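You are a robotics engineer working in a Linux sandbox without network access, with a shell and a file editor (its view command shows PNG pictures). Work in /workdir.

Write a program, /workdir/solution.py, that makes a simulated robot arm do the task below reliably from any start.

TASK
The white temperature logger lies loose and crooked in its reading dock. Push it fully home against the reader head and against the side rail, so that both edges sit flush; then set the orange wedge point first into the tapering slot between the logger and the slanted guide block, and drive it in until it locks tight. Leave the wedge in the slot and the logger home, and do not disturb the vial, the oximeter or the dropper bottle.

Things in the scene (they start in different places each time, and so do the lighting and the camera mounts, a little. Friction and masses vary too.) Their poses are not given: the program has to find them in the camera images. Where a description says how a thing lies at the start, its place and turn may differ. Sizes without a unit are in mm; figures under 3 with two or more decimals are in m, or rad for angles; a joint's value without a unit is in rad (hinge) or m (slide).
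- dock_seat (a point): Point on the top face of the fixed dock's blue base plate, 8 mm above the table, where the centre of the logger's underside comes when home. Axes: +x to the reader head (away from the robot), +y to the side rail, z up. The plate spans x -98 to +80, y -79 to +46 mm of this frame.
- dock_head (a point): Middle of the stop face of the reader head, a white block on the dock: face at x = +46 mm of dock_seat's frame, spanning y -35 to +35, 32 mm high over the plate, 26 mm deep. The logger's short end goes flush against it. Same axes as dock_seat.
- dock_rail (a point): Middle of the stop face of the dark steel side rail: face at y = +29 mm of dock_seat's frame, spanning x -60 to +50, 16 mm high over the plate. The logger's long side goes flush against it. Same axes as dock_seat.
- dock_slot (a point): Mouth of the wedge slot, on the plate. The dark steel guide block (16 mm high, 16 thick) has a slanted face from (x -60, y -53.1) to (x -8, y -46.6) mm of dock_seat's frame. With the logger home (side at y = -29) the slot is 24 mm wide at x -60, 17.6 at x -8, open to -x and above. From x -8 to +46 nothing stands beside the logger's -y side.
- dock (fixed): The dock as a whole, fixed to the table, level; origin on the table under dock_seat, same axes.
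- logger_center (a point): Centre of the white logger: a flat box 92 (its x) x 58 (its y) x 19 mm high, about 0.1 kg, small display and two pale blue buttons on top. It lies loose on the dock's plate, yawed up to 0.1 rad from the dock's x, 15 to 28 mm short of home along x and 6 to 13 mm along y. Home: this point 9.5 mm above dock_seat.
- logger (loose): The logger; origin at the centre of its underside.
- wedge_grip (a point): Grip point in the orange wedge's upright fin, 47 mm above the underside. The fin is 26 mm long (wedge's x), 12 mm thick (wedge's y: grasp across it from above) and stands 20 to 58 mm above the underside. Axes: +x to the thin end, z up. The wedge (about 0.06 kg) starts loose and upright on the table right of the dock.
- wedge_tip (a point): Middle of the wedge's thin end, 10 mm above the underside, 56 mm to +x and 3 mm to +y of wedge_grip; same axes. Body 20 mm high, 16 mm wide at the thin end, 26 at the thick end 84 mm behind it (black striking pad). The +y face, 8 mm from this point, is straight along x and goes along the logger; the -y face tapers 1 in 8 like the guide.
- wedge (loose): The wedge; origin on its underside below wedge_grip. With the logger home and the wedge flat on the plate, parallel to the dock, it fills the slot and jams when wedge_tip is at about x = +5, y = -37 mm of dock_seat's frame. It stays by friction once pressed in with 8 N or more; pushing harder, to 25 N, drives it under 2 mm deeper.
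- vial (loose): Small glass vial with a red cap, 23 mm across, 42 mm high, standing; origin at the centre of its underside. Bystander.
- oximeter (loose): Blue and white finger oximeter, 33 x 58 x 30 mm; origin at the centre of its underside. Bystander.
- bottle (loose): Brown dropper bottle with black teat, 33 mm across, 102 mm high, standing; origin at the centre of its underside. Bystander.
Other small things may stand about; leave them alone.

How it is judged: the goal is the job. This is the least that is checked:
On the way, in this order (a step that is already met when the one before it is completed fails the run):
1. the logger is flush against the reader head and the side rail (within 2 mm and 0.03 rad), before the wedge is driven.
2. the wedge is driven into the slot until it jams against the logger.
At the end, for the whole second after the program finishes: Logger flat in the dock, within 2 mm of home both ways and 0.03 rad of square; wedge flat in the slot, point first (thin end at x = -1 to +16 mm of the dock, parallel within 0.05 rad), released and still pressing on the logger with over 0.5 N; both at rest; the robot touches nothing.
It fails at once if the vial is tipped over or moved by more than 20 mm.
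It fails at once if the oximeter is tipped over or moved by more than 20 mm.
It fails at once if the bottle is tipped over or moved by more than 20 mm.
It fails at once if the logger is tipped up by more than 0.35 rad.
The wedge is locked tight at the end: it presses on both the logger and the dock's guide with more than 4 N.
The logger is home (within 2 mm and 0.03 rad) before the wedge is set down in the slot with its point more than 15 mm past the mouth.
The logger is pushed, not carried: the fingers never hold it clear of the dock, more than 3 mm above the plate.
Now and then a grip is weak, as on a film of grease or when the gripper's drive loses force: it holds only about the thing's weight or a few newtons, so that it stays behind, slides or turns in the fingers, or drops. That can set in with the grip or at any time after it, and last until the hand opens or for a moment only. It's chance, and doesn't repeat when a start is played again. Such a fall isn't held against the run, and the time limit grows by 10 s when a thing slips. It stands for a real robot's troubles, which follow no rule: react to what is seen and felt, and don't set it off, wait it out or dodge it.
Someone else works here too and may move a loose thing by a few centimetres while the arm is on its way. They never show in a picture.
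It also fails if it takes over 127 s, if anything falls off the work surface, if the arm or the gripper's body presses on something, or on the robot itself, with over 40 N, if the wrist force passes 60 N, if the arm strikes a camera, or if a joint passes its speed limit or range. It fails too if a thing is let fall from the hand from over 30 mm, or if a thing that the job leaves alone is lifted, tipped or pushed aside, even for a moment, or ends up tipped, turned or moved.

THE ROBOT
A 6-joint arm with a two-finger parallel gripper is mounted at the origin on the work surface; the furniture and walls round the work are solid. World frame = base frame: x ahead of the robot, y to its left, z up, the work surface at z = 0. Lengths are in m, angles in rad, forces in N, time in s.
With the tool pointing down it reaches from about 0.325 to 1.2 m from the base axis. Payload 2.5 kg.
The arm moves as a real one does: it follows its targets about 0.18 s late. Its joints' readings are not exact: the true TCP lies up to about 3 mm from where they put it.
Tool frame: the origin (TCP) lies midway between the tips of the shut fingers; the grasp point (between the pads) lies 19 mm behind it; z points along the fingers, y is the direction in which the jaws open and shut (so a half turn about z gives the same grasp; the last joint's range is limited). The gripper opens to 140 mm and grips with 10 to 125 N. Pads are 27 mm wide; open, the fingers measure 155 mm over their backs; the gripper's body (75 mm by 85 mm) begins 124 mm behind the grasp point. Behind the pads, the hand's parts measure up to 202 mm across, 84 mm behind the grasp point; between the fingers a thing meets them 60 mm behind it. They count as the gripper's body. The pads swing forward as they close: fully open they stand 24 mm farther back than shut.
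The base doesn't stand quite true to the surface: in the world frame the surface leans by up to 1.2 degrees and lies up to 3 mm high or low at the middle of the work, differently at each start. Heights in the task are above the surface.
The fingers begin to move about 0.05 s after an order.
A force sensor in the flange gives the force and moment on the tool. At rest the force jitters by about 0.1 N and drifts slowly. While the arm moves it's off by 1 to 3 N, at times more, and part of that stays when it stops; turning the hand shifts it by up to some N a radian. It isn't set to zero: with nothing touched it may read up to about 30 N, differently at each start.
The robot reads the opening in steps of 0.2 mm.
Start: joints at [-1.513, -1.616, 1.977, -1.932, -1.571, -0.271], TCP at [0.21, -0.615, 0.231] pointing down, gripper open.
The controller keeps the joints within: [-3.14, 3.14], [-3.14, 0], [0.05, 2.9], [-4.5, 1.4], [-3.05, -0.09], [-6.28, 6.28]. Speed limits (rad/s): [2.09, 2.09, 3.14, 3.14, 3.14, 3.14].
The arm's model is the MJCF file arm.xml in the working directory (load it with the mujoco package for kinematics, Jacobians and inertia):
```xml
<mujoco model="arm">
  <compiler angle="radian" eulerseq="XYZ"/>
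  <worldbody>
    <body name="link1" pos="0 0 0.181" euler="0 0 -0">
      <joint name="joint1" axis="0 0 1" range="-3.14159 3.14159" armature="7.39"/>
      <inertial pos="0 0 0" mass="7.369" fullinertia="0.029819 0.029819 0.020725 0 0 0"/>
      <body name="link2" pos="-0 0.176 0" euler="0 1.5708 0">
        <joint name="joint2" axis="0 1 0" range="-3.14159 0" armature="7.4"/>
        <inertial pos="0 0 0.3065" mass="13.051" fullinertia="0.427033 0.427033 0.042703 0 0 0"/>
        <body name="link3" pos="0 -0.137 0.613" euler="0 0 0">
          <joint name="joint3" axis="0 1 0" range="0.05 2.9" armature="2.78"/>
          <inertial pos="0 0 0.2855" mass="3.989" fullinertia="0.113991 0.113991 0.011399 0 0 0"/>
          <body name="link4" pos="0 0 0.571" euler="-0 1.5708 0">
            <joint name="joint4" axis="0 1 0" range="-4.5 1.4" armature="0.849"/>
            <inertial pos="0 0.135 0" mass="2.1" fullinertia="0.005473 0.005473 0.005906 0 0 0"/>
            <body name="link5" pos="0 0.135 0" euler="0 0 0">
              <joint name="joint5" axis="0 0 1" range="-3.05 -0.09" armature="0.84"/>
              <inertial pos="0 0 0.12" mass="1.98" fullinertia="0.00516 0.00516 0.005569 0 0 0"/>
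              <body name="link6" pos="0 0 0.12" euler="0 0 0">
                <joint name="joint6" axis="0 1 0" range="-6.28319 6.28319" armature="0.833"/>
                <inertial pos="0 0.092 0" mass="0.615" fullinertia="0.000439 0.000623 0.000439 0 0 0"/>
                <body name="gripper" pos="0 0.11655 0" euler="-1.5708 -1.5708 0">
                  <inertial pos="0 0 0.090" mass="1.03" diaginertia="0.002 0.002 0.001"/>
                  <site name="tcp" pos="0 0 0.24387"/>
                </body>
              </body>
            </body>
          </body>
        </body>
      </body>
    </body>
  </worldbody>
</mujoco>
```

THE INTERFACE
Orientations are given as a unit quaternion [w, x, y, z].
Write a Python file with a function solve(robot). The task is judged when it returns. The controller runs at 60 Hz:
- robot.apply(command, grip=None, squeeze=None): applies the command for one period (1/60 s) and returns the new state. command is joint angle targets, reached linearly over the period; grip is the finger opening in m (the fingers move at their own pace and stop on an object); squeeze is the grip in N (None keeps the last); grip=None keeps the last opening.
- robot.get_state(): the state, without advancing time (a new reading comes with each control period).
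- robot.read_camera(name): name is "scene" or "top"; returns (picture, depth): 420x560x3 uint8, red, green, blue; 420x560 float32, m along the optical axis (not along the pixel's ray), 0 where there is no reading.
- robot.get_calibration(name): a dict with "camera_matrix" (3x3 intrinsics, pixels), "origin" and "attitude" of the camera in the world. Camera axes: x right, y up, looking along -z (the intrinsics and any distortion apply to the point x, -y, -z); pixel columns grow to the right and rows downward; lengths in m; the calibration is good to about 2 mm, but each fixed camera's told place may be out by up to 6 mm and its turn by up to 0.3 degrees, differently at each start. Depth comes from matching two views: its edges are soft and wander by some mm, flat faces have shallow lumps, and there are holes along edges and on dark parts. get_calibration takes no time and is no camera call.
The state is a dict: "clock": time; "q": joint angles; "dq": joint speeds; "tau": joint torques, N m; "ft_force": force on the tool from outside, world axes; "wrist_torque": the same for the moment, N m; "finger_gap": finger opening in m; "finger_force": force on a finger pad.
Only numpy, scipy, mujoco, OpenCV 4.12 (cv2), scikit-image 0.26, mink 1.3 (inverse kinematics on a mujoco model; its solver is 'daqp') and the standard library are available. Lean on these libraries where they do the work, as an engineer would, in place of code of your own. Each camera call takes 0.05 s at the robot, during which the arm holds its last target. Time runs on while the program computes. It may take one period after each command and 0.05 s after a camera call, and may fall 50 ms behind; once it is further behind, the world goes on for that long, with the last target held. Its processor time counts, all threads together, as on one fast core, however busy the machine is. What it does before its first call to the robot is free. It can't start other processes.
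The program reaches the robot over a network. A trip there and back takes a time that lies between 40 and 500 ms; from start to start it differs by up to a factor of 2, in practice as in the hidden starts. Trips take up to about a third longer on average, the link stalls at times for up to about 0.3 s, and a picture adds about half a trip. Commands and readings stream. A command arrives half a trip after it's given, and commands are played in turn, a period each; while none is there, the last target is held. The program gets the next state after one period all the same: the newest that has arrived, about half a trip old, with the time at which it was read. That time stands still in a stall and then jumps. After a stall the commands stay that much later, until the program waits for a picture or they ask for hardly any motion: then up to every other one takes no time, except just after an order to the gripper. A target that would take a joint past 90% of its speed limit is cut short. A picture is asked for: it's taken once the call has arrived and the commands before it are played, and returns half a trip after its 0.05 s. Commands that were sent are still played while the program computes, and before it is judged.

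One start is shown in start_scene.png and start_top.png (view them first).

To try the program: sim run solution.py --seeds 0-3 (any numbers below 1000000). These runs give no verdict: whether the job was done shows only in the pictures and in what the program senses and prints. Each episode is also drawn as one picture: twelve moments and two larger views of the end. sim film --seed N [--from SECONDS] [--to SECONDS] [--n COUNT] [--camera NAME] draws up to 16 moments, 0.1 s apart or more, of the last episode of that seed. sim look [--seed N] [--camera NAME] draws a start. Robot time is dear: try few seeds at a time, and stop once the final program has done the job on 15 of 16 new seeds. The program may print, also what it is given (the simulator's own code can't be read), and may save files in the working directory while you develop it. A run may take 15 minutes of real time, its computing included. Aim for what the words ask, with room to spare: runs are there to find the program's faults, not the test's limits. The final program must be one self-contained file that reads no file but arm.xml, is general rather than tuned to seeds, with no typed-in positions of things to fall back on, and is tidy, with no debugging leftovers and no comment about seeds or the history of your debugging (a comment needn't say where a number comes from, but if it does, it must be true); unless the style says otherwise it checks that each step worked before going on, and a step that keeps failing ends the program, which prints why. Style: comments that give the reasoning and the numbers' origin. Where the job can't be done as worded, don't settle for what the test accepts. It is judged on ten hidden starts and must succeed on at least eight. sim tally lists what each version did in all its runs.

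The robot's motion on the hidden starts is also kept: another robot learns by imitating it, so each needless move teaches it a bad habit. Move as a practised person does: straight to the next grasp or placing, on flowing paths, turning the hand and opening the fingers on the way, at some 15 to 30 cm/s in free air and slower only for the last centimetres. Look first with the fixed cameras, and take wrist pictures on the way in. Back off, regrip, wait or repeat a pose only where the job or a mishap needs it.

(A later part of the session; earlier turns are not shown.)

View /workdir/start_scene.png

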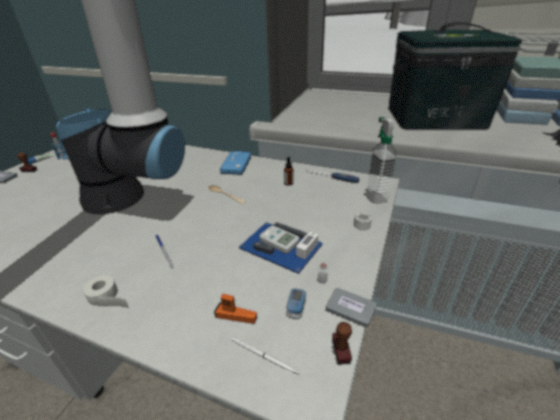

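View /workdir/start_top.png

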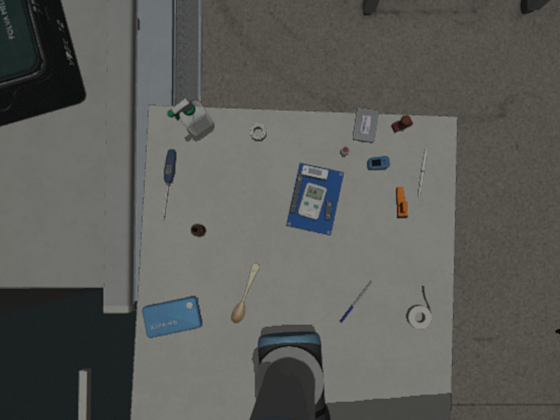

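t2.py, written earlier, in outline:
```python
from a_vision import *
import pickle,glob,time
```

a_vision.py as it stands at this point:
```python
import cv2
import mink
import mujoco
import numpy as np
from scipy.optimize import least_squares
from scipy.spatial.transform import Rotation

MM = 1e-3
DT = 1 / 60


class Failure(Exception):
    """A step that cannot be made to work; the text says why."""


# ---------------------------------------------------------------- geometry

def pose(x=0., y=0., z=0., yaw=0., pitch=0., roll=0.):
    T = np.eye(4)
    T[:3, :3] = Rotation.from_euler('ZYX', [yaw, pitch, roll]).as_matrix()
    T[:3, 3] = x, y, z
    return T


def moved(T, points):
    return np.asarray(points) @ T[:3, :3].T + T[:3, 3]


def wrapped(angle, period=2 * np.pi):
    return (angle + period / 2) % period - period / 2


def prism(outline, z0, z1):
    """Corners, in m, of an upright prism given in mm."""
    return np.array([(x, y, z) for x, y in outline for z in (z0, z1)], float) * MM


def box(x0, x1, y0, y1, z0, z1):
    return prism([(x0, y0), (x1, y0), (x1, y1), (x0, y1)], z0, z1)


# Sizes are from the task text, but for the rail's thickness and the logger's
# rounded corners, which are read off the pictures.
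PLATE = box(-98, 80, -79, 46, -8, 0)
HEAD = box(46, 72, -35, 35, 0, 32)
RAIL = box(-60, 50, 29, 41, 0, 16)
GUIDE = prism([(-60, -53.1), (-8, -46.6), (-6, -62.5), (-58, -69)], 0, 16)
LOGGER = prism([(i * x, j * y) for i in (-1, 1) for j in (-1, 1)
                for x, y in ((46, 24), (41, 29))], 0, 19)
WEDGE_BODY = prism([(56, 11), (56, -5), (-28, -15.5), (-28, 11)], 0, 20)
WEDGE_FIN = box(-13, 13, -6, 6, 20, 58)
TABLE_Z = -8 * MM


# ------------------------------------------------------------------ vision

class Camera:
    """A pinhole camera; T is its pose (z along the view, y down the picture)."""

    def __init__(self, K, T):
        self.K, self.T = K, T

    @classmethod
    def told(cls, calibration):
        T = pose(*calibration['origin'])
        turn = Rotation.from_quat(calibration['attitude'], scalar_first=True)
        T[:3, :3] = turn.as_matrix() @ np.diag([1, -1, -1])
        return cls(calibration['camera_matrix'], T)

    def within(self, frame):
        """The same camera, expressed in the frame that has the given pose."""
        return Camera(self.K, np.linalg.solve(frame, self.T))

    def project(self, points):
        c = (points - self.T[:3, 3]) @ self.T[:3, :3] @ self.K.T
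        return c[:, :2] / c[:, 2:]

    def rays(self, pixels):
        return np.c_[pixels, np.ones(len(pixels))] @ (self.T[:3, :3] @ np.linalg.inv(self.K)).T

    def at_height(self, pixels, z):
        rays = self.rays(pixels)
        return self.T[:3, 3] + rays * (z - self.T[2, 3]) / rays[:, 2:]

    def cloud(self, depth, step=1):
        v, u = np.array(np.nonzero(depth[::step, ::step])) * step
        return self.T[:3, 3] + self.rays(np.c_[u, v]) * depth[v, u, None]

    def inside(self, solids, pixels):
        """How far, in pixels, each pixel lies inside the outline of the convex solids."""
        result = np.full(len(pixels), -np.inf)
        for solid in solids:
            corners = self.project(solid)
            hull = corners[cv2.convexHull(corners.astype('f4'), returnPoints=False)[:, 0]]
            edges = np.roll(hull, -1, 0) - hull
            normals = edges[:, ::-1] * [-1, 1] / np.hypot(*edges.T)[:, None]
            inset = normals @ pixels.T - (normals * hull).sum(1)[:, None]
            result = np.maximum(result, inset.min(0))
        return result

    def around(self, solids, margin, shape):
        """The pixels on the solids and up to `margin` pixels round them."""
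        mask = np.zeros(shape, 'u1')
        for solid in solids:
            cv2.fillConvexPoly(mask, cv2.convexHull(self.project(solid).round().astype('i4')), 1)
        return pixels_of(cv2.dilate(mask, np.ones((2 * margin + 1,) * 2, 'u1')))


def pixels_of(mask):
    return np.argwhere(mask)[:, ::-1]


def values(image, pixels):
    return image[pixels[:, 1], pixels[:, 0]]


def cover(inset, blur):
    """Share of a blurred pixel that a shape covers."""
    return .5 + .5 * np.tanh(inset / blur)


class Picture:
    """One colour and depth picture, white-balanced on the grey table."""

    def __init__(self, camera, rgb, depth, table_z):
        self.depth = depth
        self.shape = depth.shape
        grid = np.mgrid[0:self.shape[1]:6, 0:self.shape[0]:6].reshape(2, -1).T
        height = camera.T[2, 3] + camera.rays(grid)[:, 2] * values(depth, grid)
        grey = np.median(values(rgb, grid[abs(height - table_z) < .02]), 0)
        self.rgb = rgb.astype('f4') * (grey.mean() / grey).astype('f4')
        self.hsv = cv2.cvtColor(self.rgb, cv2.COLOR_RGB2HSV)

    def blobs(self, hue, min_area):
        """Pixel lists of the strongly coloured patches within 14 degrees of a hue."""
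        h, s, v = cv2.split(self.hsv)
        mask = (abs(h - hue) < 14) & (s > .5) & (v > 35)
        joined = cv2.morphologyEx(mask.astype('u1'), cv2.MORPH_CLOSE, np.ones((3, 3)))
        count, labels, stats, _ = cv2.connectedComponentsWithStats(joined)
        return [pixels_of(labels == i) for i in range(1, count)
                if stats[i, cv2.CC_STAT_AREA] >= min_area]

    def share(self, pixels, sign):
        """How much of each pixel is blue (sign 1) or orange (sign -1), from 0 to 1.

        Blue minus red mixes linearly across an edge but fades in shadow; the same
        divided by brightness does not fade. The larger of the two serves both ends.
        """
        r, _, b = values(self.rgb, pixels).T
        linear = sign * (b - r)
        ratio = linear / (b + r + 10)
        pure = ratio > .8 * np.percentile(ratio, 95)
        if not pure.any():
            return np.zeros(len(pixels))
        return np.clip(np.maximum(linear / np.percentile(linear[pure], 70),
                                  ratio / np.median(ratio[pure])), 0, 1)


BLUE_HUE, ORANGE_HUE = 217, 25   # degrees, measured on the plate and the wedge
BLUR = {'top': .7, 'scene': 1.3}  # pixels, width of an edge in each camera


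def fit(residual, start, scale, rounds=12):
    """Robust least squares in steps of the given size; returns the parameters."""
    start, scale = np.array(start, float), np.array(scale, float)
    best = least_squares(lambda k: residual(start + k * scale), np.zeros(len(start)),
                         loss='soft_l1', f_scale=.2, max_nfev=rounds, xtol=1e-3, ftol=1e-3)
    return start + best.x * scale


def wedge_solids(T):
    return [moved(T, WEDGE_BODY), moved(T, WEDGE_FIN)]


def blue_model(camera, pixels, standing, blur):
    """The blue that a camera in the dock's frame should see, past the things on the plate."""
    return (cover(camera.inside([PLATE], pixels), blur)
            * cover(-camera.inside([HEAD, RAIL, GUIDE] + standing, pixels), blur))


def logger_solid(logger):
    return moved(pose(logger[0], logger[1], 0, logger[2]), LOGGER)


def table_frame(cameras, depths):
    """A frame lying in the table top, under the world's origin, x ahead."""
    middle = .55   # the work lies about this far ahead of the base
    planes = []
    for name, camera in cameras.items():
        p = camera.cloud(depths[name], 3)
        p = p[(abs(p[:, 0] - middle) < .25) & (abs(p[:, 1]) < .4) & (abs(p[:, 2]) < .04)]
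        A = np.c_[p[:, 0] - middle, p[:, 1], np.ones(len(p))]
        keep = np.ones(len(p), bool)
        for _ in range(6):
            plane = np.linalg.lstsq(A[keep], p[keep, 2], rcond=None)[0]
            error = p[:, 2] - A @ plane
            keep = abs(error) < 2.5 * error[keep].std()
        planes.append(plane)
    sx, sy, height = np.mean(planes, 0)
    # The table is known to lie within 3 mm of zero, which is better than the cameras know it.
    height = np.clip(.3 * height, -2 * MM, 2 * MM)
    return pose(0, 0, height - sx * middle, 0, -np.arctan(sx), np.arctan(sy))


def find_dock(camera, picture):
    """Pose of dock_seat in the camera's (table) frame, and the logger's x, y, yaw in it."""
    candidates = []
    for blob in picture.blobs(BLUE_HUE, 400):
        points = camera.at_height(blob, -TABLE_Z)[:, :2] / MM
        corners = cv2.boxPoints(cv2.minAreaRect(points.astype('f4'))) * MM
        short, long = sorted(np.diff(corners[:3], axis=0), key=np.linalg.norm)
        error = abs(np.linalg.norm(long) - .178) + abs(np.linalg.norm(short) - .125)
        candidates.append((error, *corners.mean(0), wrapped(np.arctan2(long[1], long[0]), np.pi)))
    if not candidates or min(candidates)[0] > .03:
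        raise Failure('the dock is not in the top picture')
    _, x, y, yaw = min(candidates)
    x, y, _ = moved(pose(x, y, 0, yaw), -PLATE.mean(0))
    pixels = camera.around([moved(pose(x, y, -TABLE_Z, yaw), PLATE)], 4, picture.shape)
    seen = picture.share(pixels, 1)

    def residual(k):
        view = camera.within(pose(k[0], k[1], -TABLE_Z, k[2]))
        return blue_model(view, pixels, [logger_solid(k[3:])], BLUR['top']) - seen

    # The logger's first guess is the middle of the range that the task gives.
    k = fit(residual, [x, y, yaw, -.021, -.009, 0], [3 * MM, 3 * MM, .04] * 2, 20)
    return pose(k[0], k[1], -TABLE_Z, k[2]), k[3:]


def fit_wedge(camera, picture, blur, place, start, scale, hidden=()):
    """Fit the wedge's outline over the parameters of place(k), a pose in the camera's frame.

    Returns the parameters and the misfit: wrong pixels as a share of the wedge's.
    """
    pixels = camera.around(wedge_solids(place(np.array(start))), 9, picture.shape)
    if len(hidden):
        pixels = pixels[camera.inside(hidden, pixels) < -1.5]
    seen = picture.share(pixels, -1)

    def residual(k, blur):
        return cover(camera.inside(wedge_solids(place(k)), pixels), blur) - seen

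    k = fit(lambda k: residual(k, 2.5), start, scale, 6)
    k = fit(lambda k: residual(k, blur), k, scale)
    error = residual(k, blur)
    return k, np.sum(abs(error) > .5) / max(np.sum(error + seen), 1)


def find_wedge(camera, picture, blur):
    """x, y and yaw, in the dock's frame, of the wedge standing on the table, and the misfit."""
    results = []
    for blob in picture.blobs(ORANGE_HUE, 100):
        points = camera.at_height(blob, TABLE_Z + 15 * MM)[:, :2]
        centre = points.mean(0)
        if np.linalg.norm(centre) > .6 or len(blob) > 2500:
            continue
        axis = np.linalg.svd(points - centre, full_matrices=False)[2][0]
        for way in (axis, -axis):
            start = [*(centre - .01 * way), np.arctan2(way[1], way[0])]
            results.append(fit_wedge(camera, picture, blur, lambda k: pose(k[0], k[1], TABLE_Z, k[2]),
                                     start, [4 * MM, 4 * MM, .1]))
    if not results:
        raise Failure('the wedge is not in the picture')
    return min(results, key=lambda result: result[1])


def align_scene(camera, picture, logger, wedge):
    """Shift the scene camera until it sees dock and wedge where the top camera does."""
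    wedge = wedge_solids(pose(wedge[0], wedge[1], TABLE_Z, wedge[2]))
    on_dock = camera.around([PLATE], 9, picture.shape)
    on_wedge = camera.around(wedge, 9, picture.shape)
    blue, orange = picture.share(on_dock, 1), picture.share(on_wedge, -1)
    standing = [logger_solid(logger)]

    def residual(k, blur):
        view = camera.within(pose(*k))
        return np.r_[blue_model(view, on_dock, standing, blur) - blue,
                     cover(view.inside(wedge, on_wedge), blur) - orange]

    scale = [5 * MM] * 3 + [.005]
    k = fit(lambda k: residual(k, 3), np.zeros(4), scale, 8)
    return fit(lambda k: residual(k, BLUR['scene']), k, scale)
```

```bash
cd /workdir; cat > solution.py <<'E'
"""Push the logger home in its dock and lock it there with the wedge.

Everything is planned in dock_seat's frame. The cameras place things in that frame to
about a millimetre, but place the frame itself only to about a centimetre. The two
pushes that bring the logger home end on the dock's stops, and so also tell the arm
where the dock really is before the wedge has to go into its narrow slot.

The hand leans forward, about the jaws' axis, throughout. With the hand upright over
the dock the elbow would strike the dispenser on the wall (see Arm.elbow_room).
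"""
from itertools import product

import cv2
import mink
import mujoco
import numpy as np
from scipy.optimize import least_squares
from scipy.spatial.transform import Rotation

MM = 1e-3
DT = 1 / 60


class Failure(Exception):
    """A step that cannot be made to work; the text says why."""


# ---------------------------------------------------------------- geometry

def pose(x=0., y=0., z=0., yaw=0., pitch=0., roll=0.):
    T = np.eye(4)
    T[:3, :3] = Rotation.from_euler('ZYX', [yaw, pitch, roll]).as_matrix()
    T[:3, 3] = x, y, z
    return T


def unpose(T):
    return np.r_[T[:3, 3], Rotation.from_matrix(T[:3, :3]).as_euler('ZYX')]


def moved(T, points):
    return np.asarray(points) @ T[:3, :3].T + T[:3, 3]


def wrapped(angle, period=2 * np.pi):
    return (angle + period / 2) % period - period / 2


def prism(outline, z0, z1):
    """Corners, in m, of an upright prism given in mm."""
    return np.array([(x, y, z) for x, y in outline for z in (z0, z1)], float) * MM


def box(x0, x1, y0, y1, z0, z1):
    return prism(list(product((x0, x1), (y0, y1))), z0, z1)


# Sizes are from the task text, but for the rail's thickness, the logger's rounded
# corners and the black pad (left off the orange body), which are read off the pictures.
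PLATE = box(-98, 80, -79, 46, -8, 0)
HEAD = box(46, 72, -35, 35, 0, 32)
RAIL = box(-60, 50, 29, 41, 0, 16)
GUIDE = prism([(-60, -53.1), (-8, -46.6), (-6, -62.5), (-58, -69)], 0, 16)
LOGGER = prism([*product((-46, 46), (-24, 24)), *product((-41, 41), (-29, 29))], 0, 19)
WEDGE_BODY = prism([(56, 11), (56, -5), (-27, -15.4), (-27, 11)], 0, 20)
WEDGE_FIN = box(-13, 13, -6, 6, 20, 58)
TABLE_Z = -8 * MM
LOGGER_HALF_X, LOGGER_HALF_Y, LOGGER_TOP = 46 * MM, 29 * MM, 19 * MM
GUIDE_END, GUIDE_TOP, HEAD_FACE, HEAD_TOP = -8 * MM, 16 * MM, 46 * MM, 32 * MM
JAM_X, JAM_Y, TAPER = -51 * MM, -40 * MM, 1 / 8   # the wedge's origin when its tip is at (5, -37)
PAD_HALF_WIDTH = 13.5 * MM
FINGER_THICKNESS = 7.5 * MM                       # half of 155 over the backs less 140 inside


def logger_solid(logger):
    return moved(pose(logger[0], logger[1], 0, logger[2]), LOGGER)


def wedge_solids(wedge):
    T = pose(*wedge)
    return [moved(T, WEDGE_BODY), moved(T, WEDGE_FIN)]


def hand_solids(tool, gap):
    """Generous outlines of the two fingers and the gripper's body, for masking pictures."""
    half = gap / 2 / MM
    finger = np.r_[box(-14, 14, half, half + 9, 0, -30), box(-20, 20, half, half + 40, -70, -80),
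                   box(-20, 20, half, 66 + half / 2, -100, -150)]
    return [moved(tool, s) for s in (finger, finger * [1, -1, 1], box(-40, 40, -45, 45, -135, -250),
                                     box(-20, 20, -45, 45, -79, -135))]


# ------------------------------------------------------------------ vision

BLUE_HUE, ORANGE_HUE = 217, 28    # degrees, measured on the plate and the wedge
BLUR = {'top': .7, 'scene': 1.3}  # pixels, about the width of an edge in each camera
COARSE = 3.                       # pixels, a blur that lets a fit find edges from afar


def pixels_of(mask):
    return np.argwhere(mask)[:, ::-1]


def values(image, pixels):
    return image[pixels[:, 1], pixels[:, 0]]


def grown(mask, margin):
    return cv2.dilate(mask.astype('u1'), np.ones((2 * margin + 1,) * 2, 'u1')) > 0


def cover(inset, blur):
    """Share of a blurred pixel that a shape covers."""
    return .5 + .5 * np.tanh(inset / blur)


class Camera:
    """A pinhole camera; T is its pose (z along the view, y down the picture)."""

    def __init__(self, name, K, T):
        self.name, self.K, self.T = name, K, T

    @classmethod
    def told(cls, robot, name):
        calibration = robot.get_calibration(name)
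        T = pose(*calibration['origin'])
        turn = Rotation.from_quat(calibration['attitude'], scalar_first=True)
        T[:3, :3] = turn.as_matrix() @ np.diag([1, -1, -1])
        return cls(name, np.asarray(calibration['camera_matrix']), T)

    def within(self, frame):
        """The same camera, expressed in the frame that has the given pose."""
        return Camera(self.name, self.K, np.linalg.solve(frame, self.T))

    def project(self, points):
        c = (points - self.T[:3, 3]) @ self.T[:3, :3] @ self.K.T
        return c[:, :2] / c[:, 2:]

    def rays(self, pixels):
        return np.c_[pixels, np.ones(len(pixels))] @ (self.T[:3, :3] @ np.linalg.inv(self.K)).T

    def at_height(self, pixels, z):
        rays = self.rays(pixels)
        return self.T[:3, 3] + rays * (z - self.T[2, 3]) / rays[:, 2:]

    def at_depth(self, pixels, depth):
        return self.T[:3, 3] + self.rays(pixels) * values(depth, pixels)[:, None]

    def heights(self, depth):
        """The z of what each pixel sees; NaN where there is no reading."""
        a, b, c = self.T[2, :3] @ np.linalg.inv(self.K)
        v, u = np.ogrid[:depth.shape[0], :depth.shape[1]]
        return np.where(depth > 0, self.T[2, 3] + (a * u + b * v + c) * depth, np.nan)

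    def inside(self, solids, pixels):
        """How far, in pixels, each pixel lies inside the outline of the convex solids."""
        result = np.full(len(pixels), -np.inf)
        for solid in solids:
            corners = self.project(solid)
            hull = corners[cv2.convexHull(corners.astype('f4'), returnPoints=False)[:, 0]]
            edges = np.roll(hull, -1, 0) - hull
            normals = edges[:, ::-1] * [-1, 1] / np.hypot(*edges.T)[:, None]
            inset = normals @ pixels.T - (normals * hull).sum(1)[:, None]
            result = np.maximum(result, inset.min(0))
        return result


class View:
    """One picture, white-balanced on the grey table, with the robot's parts masked."""

    def __init__(self, camera, rgb, depth, hand=()):
        self.camera, self.depth, self.blur = camera, depth, BLUR[camera.name]
        heights = camera.heights(depth)
        grey = np.median(rgb[::4, ::4][abs(heights[::4, ::4]) < .025], 0)
        self.rgb = rgb.astype('f4') * (grey.mean() / grey).astype('f4')
        # Nothing that the job handles is ever 0.15 m above the table; the arm is.
        self.hidden = grown(heights > .15, 4) | self.mask(hand, 2)

    def mask(self, solids, margin):
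        mask = np.zeros(self.depth.shape, 'u1')
        for solid in solids:
            corners = self.camera.project(solid).round().astype('i4')
            cv2.fillConvexPoly(mask, cv2.convexHull(corners), 1)
        return grown(mask, margin)

    def around(self, solids, margin):
        """The unhidden pixels on the solids and up to `margin` pixels round them."""
        return pixels_of(self.mask(solids, margin) & ~self.hidden)

    def blobs(self, hue, min_area):
        """Pixel lists of the strongly coloured patches near a hue."""
        h, s, v = cv2.split(cv2.cvtColor(self.rgb, cv2.COLOR_RGB2HSV))
        mask = (abs(h - hue) < 17) & (s > .5) & (v > 35) & ~self.hidden
        joined = cv2.morphologyEx(mask.astype('u1'), cv2.MORPH_CLOSE, np.ones((3, 3)))
        count, labels, stats, _ = cv2.connectedComponentsWithStats(joined)
        return [pixels_of(labels == i) for i in range(1, count)
                if stats[i, cv2.CC_STAT_AREA] >= min_area]

    def share(self, pixels, sign):
        """How much of each pixel is blue (sign 1) or orange (sign -1), from 0 to 1.

        Blue minus red mixes linearly across an edge but fades in shadow; the same
        divided by brightness does not fade. The larger of the two serves both ends.
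        """
        r, _, b = values(self.rgb, pixels).T
        linear = sign * (b - r)
        ratio = linear / (b + r + 10)
        strong = ratio > .25   # plate and wedge give 0.45 to 0.7, grey things 0
        if strong.sum() < 15:
            return np.zeros(len(pixels))
        pure = ratio > .85 * np.percentile(ratio[strong], 80)
        return np.clip(np.maximum(linear / np.percentile(linear[pure], 80),
                                  ratio / np.median(ratio[pure])), 0, 1)


def fit(residual, start, scale):
    """Minimise residual(parameters, blur), first with coarse edges, then the cameras' own."""
    best, scale = np.array(start, float), np.array(scale, float)
    for blur, rounds in ((COARSE, 8), (None, 12)):
        steps = least_squares(lambda k: residual(best + k * scale, blur), np.zeros(len(best)),
                              loss='soft_l1', f_scale=.2, max_nfev=rounds, xtol=1e-3, ftol=1e-3).x
        best = best + steps * scale
    return best


def blue_model(camera, pixels, standing, blur):
    """The blue that a camera in the dock's frame should see, past the things on the plate."""
    return (cover(camera.inside([PLATE], pixels), blur)
            * cover(-camera.inside([HEAD, RAIL, GUIDE] + standing, pixels), blur))


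def find_table(cameras, depths):
    """A frame lying in the table top, under the world's origin, x ahead."""
    middle = .55   # the plane is fitted where the work is, about this far ahead of the base
    planes = []
    for camera, depth in zip(cameras, depths):
        p = camera.at_depth(pixels_of(depth[::3, ::3]) * 3, depth)
        p = p[(abs(p[:, 0] - middle) < .25) & (abs(p[:, 1]) < .4) & (abs(p[:, 2]) < .04)]
        A = np.c_[p[:, 0] - middle, p[:, 1], np.ones(len(p))]
        keep = np.ones(len(p), bool)
        for _ in range(6):
            plane = np.linalg.lstsq(A[keep], p[keep, 2], rcond=None)[0]
            error = p[:, 2] - A @ plane
            keep = abs(error) < 2.5 * error[keep].std()
        planes.append(plane)
    slope_x, slope_y, height = np.mean(planes, 0)
    # The table lies within 3 mm of zero there, which is better than the cameras can tell.
    height = np.clip(.3 * height, -2 * MM, 2 * MM)
    return pose(0, 0, height - slope_x * middle, 0, -np.arctan(slope_x), np.arctan(slope_y))


def find_dock(view):
    """Pose of dock_seat in the table's frame, and the logger's x, y and yaw in the dock's."""
    candidates = []
    for blob in view.blobs(BLUE_HUE, 400):
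        points = view.camera.at_height(blob, -TABLE_Z)[:, :2] / MM
        corners = cv2.boxPoints(cv2.minAreaRect(points.astype('f4'))) * MM
        short, long = sorted(np.diff(corners[:3], axis=0), key=np.linalg.norm)
        error = abs(np.linalg.norm([long, short], axis=1) - np.ptp(PLATE, axis=0)[:2]).sum()
        # The dock's x points away from the robot.
        candidates.append((error, *corners.mean(0), wrapped(np.arctan2(long[1], long[0]), np.pi)))
    if not candidates or min(candidates)[0] > .03:
        raise Failure('the dock is not in the top picture')
    _, x, y, yaw = min(candidates)
    x, y, _ = moved(pose(x, y, 0, yaw), -PLATE.mean(0))
    pixels = view.around([moved(pose(x, y, -TABLE_Z, yaw), PLATE)], 4)
    seen = view.share(pixels, 1)

    def residual(k, blur):
        camera = view.camera.within(pose(k[0], k[1], -TABLE_Z, k[2]))
        return blue_model(camera, pixels, [logger_solid(k[3:])], blur or view.blur) - seen

    # The fit of the logger sets out from the middle of the range that the task gives.
    k = fit(residual, [x, y, yaw, -.021, -.009, 0], [3 * MM, 3 * MM, .04] * 2)
    return pose(k[0], k[1], -TABLE_Z, k[2]), k[3:]


def fit_logger(view, start, wedge=None):
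    """The logger's x, y and yaw, from the outline that it cuts out of the blue plate."""
    pixels = view.around([PLATE], 0)
    if wedge is not None:
        pixels = pixels[view.camera.inside(wedge_solids(wedge), pixels) < -2]
    seen = view.share(pixels, 1)

    def residual(k, blur):
        return blue_model(view.camera, pixels, [logger_solid(k)], blur or view.blur) - seen

    return fit(residual, start, [3 * MM, 3 * MM, .04])


def fit_wedge(views, start, free):
    """Fit the wedge's orange outline; of x, y, z, yaw, pitch and roll only `free` may change.

    Returns the six and the misfit: the wrong pixels as a share of the wedge's own.
    """
    start, free = np.array(start, float), list(free)
    samples = []
    for view in views:
        pixels = view.around(wedge_solids(start), 10)
        if view.camera.name == 'scene':   # from that side the guide can hide the wedge
            pixels = pixels[view.camera.inside([GUIDE], pixels) < -1]
        samples.append((view, pixels, view.share(pixels, -1)))
    seen = np.concatenate([sample[2] for sample in samples])
    if seen.sum() < 40:
        return start, np.inf

    def wedge(k):
        full = start.copy()
        full[free] = k[:-1]
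        return full

    def residual(k, blur):
        # The last parameter shrinks the outline, as a bright background does.
        solids = wedge_solids(wedge(k))
        model = [cover(view.camera.inside(solids, pixels) - k[-1], blur or view.blur)
                 for view, pixels, _ in samples]
        return np.r_[np.concatenate(model) - seen, 3 * k[-1]]

    k = fit(residual, np.r_[start[free], 0], np.r_[np.repeat([4 * MM, .1], 3)[free], .3])
    return wedge(k), np.sum(abs(residual(k, None)[:-1]) > .5) / seen.sum()


FLAT, ANY_POSE = (0, 1, 3), range(6)   # choices of `free` for fit_wedge
GOOD_FIT = .2


def search_wedge(views, free):
    """The best fit among all the orange patches on the table, either end first."""
    results = []
    for view in views:
        for blob in view.blobs(ORANGE_HUE, 80):
            points = view.camera.at_height(blob, TABLE_Z + 15 * MM)[:, :2]
            centre = points.mean(0)
            if np.linalg.norm(centre) > .6 or np.ptp(points, axis=0).max() > .15:
                continue
            axis = np.linalg.svd(points - centre, full_matrices=False)[2][0]
            for way, roll in product((axis, -axis), (0, 1.6, -1.6) if free == ANY_POSE else (0,)):
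                z = TABLE_Z + (12 * MM if roll else 0)
                start = [*(centre - .01 * way), z, np.arctan2(way[1], way[0]), 0, roll]
                results.append(fit_wedge(views, start, free))
    wedge, misfit = min(results, key=lambda result: result[1], default=(None, np.inf))
    return (unpose(pose(*wedge)), misfit) if misfit < GOOD_FIT else (None, misfit)


def align_scene(view, logger, wedge):
    """The shift and turn that make the scene camera see dock and wedge as the top one does."""
    solids, standing = wedge_solids(wedge), [logger_solid(logger)]
    on_dock, on_wedge = view.around([PLATE], 9), view.around(solids, 9)
    seen = np.r_[view.share(on_dock, 1), view.share(on_wedge, -1)]

    def residual(k, blur):
        camera, blur = view.camera.within(pose(*k[:4])), blur or view.blur
        return np.r_[blue_model(camera, on_dock, standing, blur),
                     cover(camera.inside(solids, on_wedge) - k[4], blur)] - seen

    return fit(residual, np.zeros(5), [5 * MM] * 3 + [.005, .3])[:4]


# --------------------------------------------------------------------- arm

SMOOTHING = np.hanning(26)[1:-1]   # 0.4 s: rounds the corners and eases starts and stops
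TURN_RATE = .8                     # rad/s


class Arm:
    """Moves the TCP in the dock's frame. A hand pose is (x, y, z, yaw, lean, roll)."""

    DOWN = pose(roll=np.pi)

    def __init__(self, robot):
        model = mujoco.MjModel.from_xml_path('arm.xml')
        self.ik, self.scratch = mink.Configuration(model), mink.Configuration(model)
        self.task = mink.FrameTask('tcp', 'site', position_cost=1., orientation_cost=1.)
        self.robot, self.state = robot, robot.get_state()
        self.ik.update(self.state['q'])
        self.forces = [self.state['ft_force']]
        self.table = self.dock = np.eye(4)
        self.target = self.reading()

    def place(self, table, dock):
        """Set the world poses of table and dock, as the arm's joint readings have them."""
        self.target = unpose(np.linalg.solve(dock, self.dock @ pose(*self.target)))
        self.table, self.dock = table, dock

    def tool(self):
        self.scratch.update(self.state['q'])
        tcp = self.scratch.get_transform_frame_to_world('tcp', 'site')
        return np.linalg.solve(self.dock, tcp.as_matrix())

    def reading(self):
        return unpose(self.tool() @ self.DOWN)

    def force(self, samples=3):
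        return np.mean(self.forces[-samples:], 0) @ self.dock[:3, :3]

    def solve(self, configuration, hand, rounds):
        self.task.set_target(mink.SE3.from_matrix(self.dock @ pose(*hand) @ self.DOWN))
        for _ in range(rounds):
            step = mink.solve_ik(configuration, [self.task], 1., 'daqp', 1e-6, limits=[])
            configuration.integrate_inplace(step, 1.)
        return configuration.q

    def elbow_room(self, hands):
        """The least room that these hand poses leave between the elbow and the dispenser.

        The dispenser juts from the left wall at elbow height, where neither camera sees
        it. Leaning the upper arm back slowly at four base angles, the elbow touched it
        whenever its axis came within 79 mm, along the arm's heading, of the point below.
        """
        dispenser = moved(self.table, [.031, .239, .79])
        self.scratch.update(self.ik.q)
        room = np.inf
        for i, hand in enumerate(hands):
            heading = self.solve(self.scratch, hand, 3 if i else 6)[0]
            ahead = self.scratch.data.body('link3').xpos - dispenser
            room = min(room, ahead[0] * np.cos(heading) + ahead[1] * np.sin(heading) - .079)
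        return room

    def send(self, hand, grip=None, squeeze=None):
        self.target = np.array(hand)
        self.state = self.robot.apply(self.solve(self.ik, hand, 2), grip, squeeze)
        self.forces.append(self.state['ft_force'])

    def hold(self, seconds, until=None, **gripper):
        for _ in range(round(seconds / DT)):
            self.send(self.target, **gripper)
            gripper = {}
            if until and until():
                return True
        return False

    def follow(self, legs, until=None, **gripper):
        """Flow through (hand pose, speed) legs. True if until() cut the move short."""
        path = [self.target]
        for hand, speed in legs:
            step = hand - path[-1]
            seconds = max(np.linalg.norm(step[:3]) / speed, abs(step[3:]).max() / TURN_RATE)
            path.extend(np.linspace(path[-1], hand, int(seconds / DT) + 2)[1:])
        padded = np.pad(path, ((len(SMOOTHING) - 1,) * 2, (0, 0)), 'edge')
        path = np.array([np.convolve(c, SMOOTHING / SMOOTHING.sum(), 'valid') for c in padded.T]).T
        if self.elbow_room([*path[::20], path[-1]]) < 5 * MM:
            raise Failure('the elbow would strike the dispenser on the wall')
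        for hand in path:
            self.send(hand, **gripper)
            gripper = {}
            if until and until():
                return True
        return False

    def feel(self, legs, axis, way, limit, free):
        """Follow the legs until something resists along an axis; True if it did.

        `free` is the force read when nothing is touched. Forces come in about half a
        second late, so the last leg is followed by a wait for what it may have met.
        """
        def resisted():
            return way * (free - self.force())[axis] > limit

        return self.follow(legs, resisted) or self.hold(.6, resisted)


# --------------------------------------------------------------------- job

TRAVEL, NEAR, PUSH = .25, .08, .035   # m/s: in free air, close to things, sliding things
# Contacts were measured at about 7, 13 and 25 N/mm along x, y and z, and a stop comes
# half a second late. At these speeds (m/s) that adds some 15 to 25 N.
CREEP = (.005, .0035, .002)
UNSURE = 9 * MM      # how far off the dock may be in the arm's frame before it is touched
SURE = 3 * MM        # and after
PUSH_HEIGHT = 7 * MM   # of the fingers' lowest corner: mid-way up the logger's side, less a bit
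GRIP_HEIGHT = 26 * MM  # the same above the wedge's underside: 6 mm clear of its body
FIN_MIDDLE = 45 * MM   # above the underside; the pads' centre line passes through it
CARRY_Z = TABLE_Z + 52 * MM   # the wedge's underside clears the vial (42 mm) and the dock
ENTRY_X = -92 * MM     # the wedge's weight is on the plate here, with 2.5 mm to spare each side
OPENING, SQUEEZE, LIGHT_SQUEEZE = 44 * MM, 40., 10.
DRIVE_FORCE = 20.      # N; some of it goes to friction on the plate, and 8 N must be left
TRIES = 4


def shifted(hand, x=0., y=0., z=0.):
    return hand + [x, y, z, 0, 0, 0]


def slot_middle(x):
    """The y that leaves the wedge equal room on both sides."""
    return JAM_Y - (JAM_X - x) * TAPER / 2


def is_home(logger, slack=1.5 * MM):
    """The stops keep the logger from overshooting, so only falling short counts."""
    return min(logger[:2]) > -slack and abs(logger[2]) < .025


def in_slot(wedge):
    x, y, z, yaw, pitch, roll = wedge
    return (ENTRY_X - 8 * MM < x < JAM_X + 15 * MM and abs(y - slot_middle(x)) < 6 * MM
            and abs(z) < 4 * MM and max(abs(yaw), abs(pitch), abs(roll)) < .12)


class Job:
    def __init__(self, robot):
        self.robot, self.arm = robot, Arm(robot)
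        self.unsure = [UNSURE, UNSURE]
        self.survey()

    # ---- looking

    def survey(self):
        """Find table, dock, logger and wedge while the arm is still out of the way."""
        cameras = [Camera.told(self.robot, name) for name in ('top', 'scene')]
        frames = [self.robot.read_camera(camera.name) for camera in cameras]
        table = find_table(cameras, [depth for _, depth in frames])
        top, scene = (View(camera.within(table), *frame) for camera, frame in zip(cameras, frames))
        dock, self.logger = find_dock(top)
        top.camera, scene.camera = top.camera.within(dock), scene.camera.within(dock)
        self.wedge, _ = search_wedge([top], FLAT)
        if self.wedge is None:
            raise Failure('the wedge is not in the top picture')
        disagreement = align_scene(scene, self.logger, self.wedge)
        self.cameras = {'top': top.camera, 'scene': scene.camera.within(pose(*disagreement))}
        # The cameras' errors are independent, so the truth likely lies between them.
        self.arm.place(table, table @ dock @ pose(*disagreement[:2] / 2))

        # The least lean that leaves the elbow 25 mm where it has least room.
        for self.lean in np.radians(np.arange(25, 48, 2)):
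            worst = [self.behind_logger(LOGGER_TOP + 12 * MM), self.gripping(self.over_slot()),
                     self.above(self.wedge)]
            if min(self.arm.elbow_room([hand]) for hand in worst) > 25 * MM:
                break

    def look(self, name):
        frame = self.robot.read_camera(name)
        # The arm has come to rest at its target by the time the picture is taken.
        tool = pose(*self.arm.target) @ Arm.DOWN
        return View(self.cameras[name], *frame, hand_solids(tool, self.arm.state['finger_gap']))

    def settle(self):
        """Let the lagging arm reach its target before a picture."""
        self.arm.hold(.15)

    # ---- hand poses

    def fingers_at(self, x, y, height):
        """The hand square to the dock, the fingers' lowest (front) corner at a height."""
        return np.array([x, y, height + PAD_HALF_WIDTH * np.sin(self.lean), 0, self.lean, 0])

    def lead(self, z):
        """How far the pushing fingers' front edge is ahead of the TCP at height z."""
        return PAD_HALF_WIDTH * np.cos(self.lean) + (z - PUSH_HEIGHT) * np.tan(self.lean)

    def behind_logger(self, height):
        rear = logger_solid(self.logger)[:, 0].min()
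        return self.fingers_at(rear - self.lead(LOGGER_TOP) - self.unsure[0] - 3 * MM,
                               np.clip(self.logger[1], -20 * MM, 0), height)

    def gripping(self, wedge):
        """The hand pose that holds the fin of a wedge at this pose."""
        z = GRIP_HEIGHT + PAD_HALF_WIDTH * np.sin(self.lean)
        return unpose(pose(*wedge) @ pose((z - FIN_MIDDLE) * np.tan(self.lean), 0, z, 0, self.lean))

    def above(self, wedge):
        """Back from the grip along the fingers, until they clear the fin by 12 mm."""
        return unpose(pose(*self.gripping(wedge)) @ pose(z=44 * MM / np.cos(self.lean)))

    @staticmethod
    def over_slot():
        return np.array([ENTRY_X, slot_middle(ENTRY_X), CARRY_Z - 12 * MM, 0, 0, 0])

    # ---- the logger

    def push_to_stop(self, approach, axis, home):
        """Go through `approach`, then push along an axis until the logger meets its stop.

        `home` is the hand pose at which that should happen; where it does happen corrects
        the arm's idea of where the dock is.
        """
        arm, along = self.arm, np.eye(6)[axis]
        doubt = self.unsure[axis]
        legs = approach + [(home - doubt * along, PUSH),
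                           (home + (doubt + 7 * MM) * along, CREEP[axis])]
        if not arm.feel(legs, axis, 1, 5., self.free):
            raise Failure('the fingers met no stop while pushing the logger')
        error = arm.reading()[axis] - home[axis]
        if abs(error) > doubt + 6 * MM:
            raise Failure('the fingers were blocked before the logger could be home')
        arm.place(arm.table, arm.dock @ pose(*error * along[:3]))
        self.unsure[axis] = SURE

    def push_logger_home(self):
        """Push it to the head from behind, then to the rail from the side. Ends clear of it."""
        arm, clear = self.arm, LOGGER_TOP + 12 * MM
        hover = self.behind_logger(clear)
        arm.follow(self.way_to(hover), grip=0., squeeze=SQUEEZE)
        self.settle()
        # Someone may have moved the logger meanwhile.
        self.logger = fit_logger(self.look('scene'), self.logger)
        arm.hold(.05)
        self.free = arm.force()

        start = self.behind_logger(PUSH_HEIGHT)
        home = self.fingers_at(-LOGGER_HALF_X - self.lead(LOGGER_TOP), start[1], PUSH_HEIGHT)
        self.push_to_stop([(self.behind_logger(clear), NEAR), (start, NEAR)], 0, home)

        # The leaning fingers go midway between the guide's end and the head.
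        trail = (GUIDE_TOP - PUSH_HEIGHT) / np.tan(self.lean) - self.lead(PUSH_HEIGHT)
        x = (GUIDE_END + trail + HEAD_FACE - self.lead(HEAD_TOP)) / 2
        y = logger_solid(self.logger)[:, 1].min() - FINGER_THICKNESS - self.unsure[1] - 3 * MM
        approach = [(shifted(home, x=-4 * MM), NEAR),
                    (self.fingers_at(home[0], home[1], clear), NEAR),
                    (self.fingers_at(x - 1 * MM, y, clear), 2 * NEAR),
                    (self.fingers_at(x - 1 * MM, y, PUSH_HEIGHT), NEAR)]
        # Drifting forward by that millimetre keeps the logger on the head.
        home = self.fingers_at(x, -LOGGER_HALF_Y - FINGER_THICKNESS, PUSH_HEIGHT)
        self.push_to_stop(approach, 1, home)
        self.logger = np.zeros(3)
        return [(shifted(home, y=-4 * MM), NEAR),
                (self.fingers_at(x, home[1] - 12 * MM, CARRY_Z), 2 * NEAR)]

    def way_to(self, hand):
        """Legs for a move through free air, bowed outward if the elbow needs it."""
        arm = self.arm
        middle = (arm.target + hand) / 2
        base = np.linalg.inv(arm.dock)[:2, 3]
        outward = (middle[:2] - base) / np.linalg.norm(middle[:2] - base)
        middle[2] = max(middle[2], min(arm.target[2], self.fingers_at(0, 0, CARRY_Z + .03)[2]))
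        share = np.linspace(0, 1, 13)[1:, None]
        for bow in np.arange(0, .2, .02):
            control = 2 * shifted(middle, *bow * outward) - (arm.target + hand) / 2
            curve = (1 - share) ** 2 * arm.target + 2 * share * (1 - share) * control + share ** 2 * hand
            if arm.elbow_room(curve) > 18 * MM:
                break
        return [(point, TRAVEL) for point in curve[:-1]] + [(hand, TRAVEL / 2)]

    # ---- the wedge

    def find_wedge(self, disturbed):
        """Look, from above its last known place, for where the wedge is now.

        After a mishap it may lie anyhow, and both cameras are needed to tell.
        """
        self.settle()
        top = self.look('top')
        if not disturbed:
            wedge, misfit = fit_wedge([top], self.wedge, FLAT)
            if misfit < GOOD_FIT / 2:
                return wedge, top
        views = [top, self.look('scene')]
        wedge, misfit = fit_wedge(views, self.wedge, ANY_POSE)
        if misfit > GOOD_FIT / 2:
            wedge, misfit = search_wedge(views, ANY_POSE)
        if wedge is None:
            raise Failure('the wedge is nowhere to be seen')
        # A wedge seen nearly flat on the table or the plate does lie flat on it.
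        for z in (TABLE_Z, 0.):
            if abs(wedge[2] - z) < 4 * MM and abs(wedge[4:]).max() < .09:
                wedge, _ = fit_wedge(views, [wedge[0], wedge[1], z, wedge[3], 0, 0], FLAT)
        return wedge, top

    def holding(self):
        """The fin is 12 mm thick; the fingers give by about 2 mm under the squeeze."""
        return 6 * MM < self.arm.state['finger_gap'] < 14 * MM

    def grasp(self):
        arm = self.arm
        if abs(self.wedge[5]) > .7:
            raise Failure('the wedge lies on its side')
        arm.follow([(self.above(self.wedge), 2 * NEAR), (self.gripping(self.wedge), NEAR)])
        arm.hold(1.5, lambda: arm.state['finger_force'] > SQUEEZE / 2, grip=0., squeeze=SQUEEZE)
        return self.holding()

    def carry(self):
        """Bring the wedge over the slot; False if it is lost on the way."""
        arm = self.arm
        lifted = np.r_[self.wedge[:2], CARRY_Z, self.wedge[3:]]
        goal = self.over_slot()
        arriving = np.r_[goal[:2] + .25 * (lifted - goal)[:2], CARRY_Z, 0, 0, 0]
        legs = [(self.gripping(lifted), 1.5 * NEAR), (self.gripping(arriving), .8 * TRAVEL),
                (self.gripping(goal), 1.5 * NEAR)]
        if arm.follow(legs, lambda: not self.holding()):
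            self.wedge = np.r_[arm.reading()[:2], TABLE_Z, arm.reading()[3], 0, 0]
            return False
        self.wedge = goal
        return True

    def set_down(self):
        """Lower the wedge onto the plate. Returns where the hand will be when it jams.

        Returns None if the wedge has slipped; it is then put down for a fresh grip.
        """
        arm = self.arm
        self.settle()
        seen, misfit = fit_wedge([self.look('scene')], self.wedge, (0, 2, 4))
        arm.hold(.05)
        self.free = arm.force()
        if not self.holding():
            return None
        if misfit > GOOD_FIT:
            raise Failure('the wedge is not to be seen in the hand')
        # The wedge turns about the pads, so the fin's middle tells how far it has slid.
        slid = moved(pose(*seen), [0, 0, FIN_MIDDLE]) - moved(pose(*self.wedge), [0, 0, FIN_MIDDLE])
        self.wedge = shifted(self.wedge, z=-self.wedge[2])
        down = shifted(self.gripping(self.wedge), x=-slid[0], z=max(-slid[2], 0))
        if abs(seen[4]) > .07 or abs(slid).max() > 7 * MM:
            # Held lightly, it turns flat as it meets the plate.
            arm.follow([(shifted(down, z=18 * MM), NEAR), (shifted(down, z=1 * MM), PUSH / 2)],
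                       squeeze=LIGHT_SQUEEZE)
            return None
        legs = [(shifted(down, z=22 * MM), NEAR), (shifted(down, z=3 * MM), PUSH),
                (shifted(down, z=-6 * MM), CREEP[2])]
        if not arm.feel(legs, 2, -1, 3.5, self.free) or arm.reading()[2] > down[2] + 6 * MM:
            return None
        down[2] = arm.reading()[2] + .3 * MM
        return down

    def drive(self, hand):
        """Slide the wedge, held at `hand`, up the slot; True if it jammed under DRIVE_FORCE."""
        arm = self.arm
        jam = shifted(hand, JAM_X - self.wedge[0], JAM_Y - self.wedge[1])
        close = shifted(jam, -6 * MM, slot_middle(JAM_X - 6 * MM) - JAM_Y)
        legs = [(hand, NEAR)] + [(close, PUSH)] * int(close[0] > hand[0])
        if arm.follow(legs, lambda: (self.free - arm.force())[0] > DRIVE_FORCE):
            return False
        while arm.target[0] < jam[0] + 14 * MM:
            load = arm.force() - self.free
            if -load[0] > DRIVE_FORCE:
                self.wedge = np.array([JAM_X, JAM_Y, 0, 0, 0, 0])
                return True
            # Ease off as the load builds. Give way sideways, so that the slot centres the
            # wedge: 0.06 mm/s per N sheds a side load in about a second, slower than the lag.
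            speed = CREEP[0] if -load[0] < 6 else .4 * CREEP[0]
            arm.send(shifted(arm.target, speed * DT, np.clip(load[1], -15, 15) * .06 * MM * DT))
        self.wedge = np.array([JAM_X, JAM_Y, 0, 0, 0, 0])
        return False

    def let_go(self):
        """Take the load off the arm and open; returns the legs that draw the hand clear."""
        arm = self.arm
        arm.follow([(np.r_[arm.reading()[:3], arm.target[3:]], NEAR)])
        arm.hold(1., lambda: arm.state['finger_gap'] > 15 * MM, grip=OPENING)
        return [(unpose(pose(*arm.target) @ pose(z=44 * MM / np.cos(self.lean))), 1.5 * NEAR)]

    # ---- the whole

    def run(self):
        arm = self.arm
        leave = self.push_logger_home()
        arm.follow(leave + [(self.above(self.wedge), TRAVEL)], grip=None)
        disturbed = locked = False
        for _ in range(2 * TRIES):
            arm.hold(DT, grip=OPENING)
            self.wedge, top = self.find_wedge(disturbed)
            self.logger = fit_logger(top, self.logger, self.wedge)
            if locked:
                return
            if not is_home(self.logger):
                raise Failure('logger')
            disturbed = True
            if self.grasp():
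                hand = arm.target if in_slot(self.wedge) else self.set_down() if self.carry() else None
                locked = hand is not None and self.drive(hand)
            arm.follow(self.let_go())


def solve(robot):
    try:
        Job(robot).run()
        print('Done: the logger is home and the wedge is locked.')
    except Failure as failure:
        print('Stopped:', failure)
E
cat > t7.py <<'E'
from solution import *
import pickle,glob,time
from t2 import draw
np.set_printoptions(precision=2,suppress=True,linewidth=200)
d=pickle.load(open(sorted(glob.glob('data/e*'))[0],'rb'))
class R:
    q=np.array([-1.513, -1.616, 1.977, -1.932, -1.571, -0.271])
    def get_state(s):return dict(q=s.q,clock=0,ft_force=np.zeros(3),finger_gap=0,finger_force=0)
    def apply(s,q,*a):s.q=q;return s.get_state()
    def get_calibration(s,n):return d['cal'][n]
    def read_camera(s,n):return d['raw'][n]
t=time.process_time();J=Job(R());print(time.process_time()-t,J.lean,J.logger*1e3,J.wedge*1e3)
def V(i,n,p=None):
    q,g,r=d['shots'][i];p=q if p is None else p
    hs=hand_solids(pose(p[0]-.0016,p[1]+.0064,p[2],p[3],.56)@Arm.DOWN,g)
    v=View(J.cameras[n],*r[n],hs);im=r[n][0].copy();im[v.hidden]=im[v.hidden]*.6+[100,0,100];v.im=im;return v
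T=[]
def S(v,s,c):T.append(draw(v.camera,v.im,s,c))
v=V(0,'scene');l=fit_logger(v,J.logger);print(l*1e3);S(v,[logger_solid(l)],[0,0,0])
v=V(3,'top');l=fit_logger(v,J.logger);print(l*1e3,fit_logger(V(3,'scene'),J.logger)*1e3);w,m=fit_wedge([v],J.wedge,FLAT);print(w*1e3,m);S(v,[logger_solid(l)]+wedge_solids(w),[0,-.1,0])
t=time.process_time();vs=[v,V(3,'scene')];w,m=search_wedge(vs,ANY_POSE);print(w*1e3,m,time.process_time()-t);S(vs[1],wedge_solids(w),w[:3])
v=V(6,'scene',[-.1054,-.0464,.0582,0]);w,m=fit_wedge([v],[-.1,-.04,.025,0,0,0],(0,2,4));print(w*1e3,m);S(v,wedge_solids(w),w[:3])
vs=[V(9,n) for n in('top','scene')];w,m=fit_wedge(vs,[-.051,-.04,0,0,0,0],ANY_POSE);print(w*1e3,m);w,m=fit_wedge(vs,[-.051,-.04,0,0,0,0],FLAT);print(w*1e3,m)
for v in vs:l=fit_logger(v,[0,0,0],w);print(l*1e3);S(v,wedge_solids(w)+[logger_solid(l)],w[:3])
cv2.imwrite('v.png',np.vstack([np.hstack(T[:3]),np.hstack(T[3:])]))
E
OMP_NUM_THREADS=1 python t7.py
```

View /workdir/v.png

```text
0.11410205999999995 0.4363323129985824 [-17.78  -6.91  51.58] [ -38.91 -187.04   -8.   -298.72    0.      0.  ]
[-16.32 -10.37  37.2 ]
[-1.54 -0.61  3.25] [-0.74 -0.6  30.76]
[ -38.08 -187.09   -8.   -299.07    0.      0.  ] 0.0
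[ -39.16 -187.85  -10.26 -312.11   -0.99    9.95] 0.0 0.3907619499999999
[-103.16  -40.     25.11    0.    -24.7     0.  ] 0.0
[-49.7  -40.22   1.15 -24.65   0.28  65.66] 0.0
[-50.01 -41.06   0.    -6.77   0.     0.  ] 0.015337657346961606
[ 0.11 15.06 50.45]
[ 0.09 -1.9  28.47]
```

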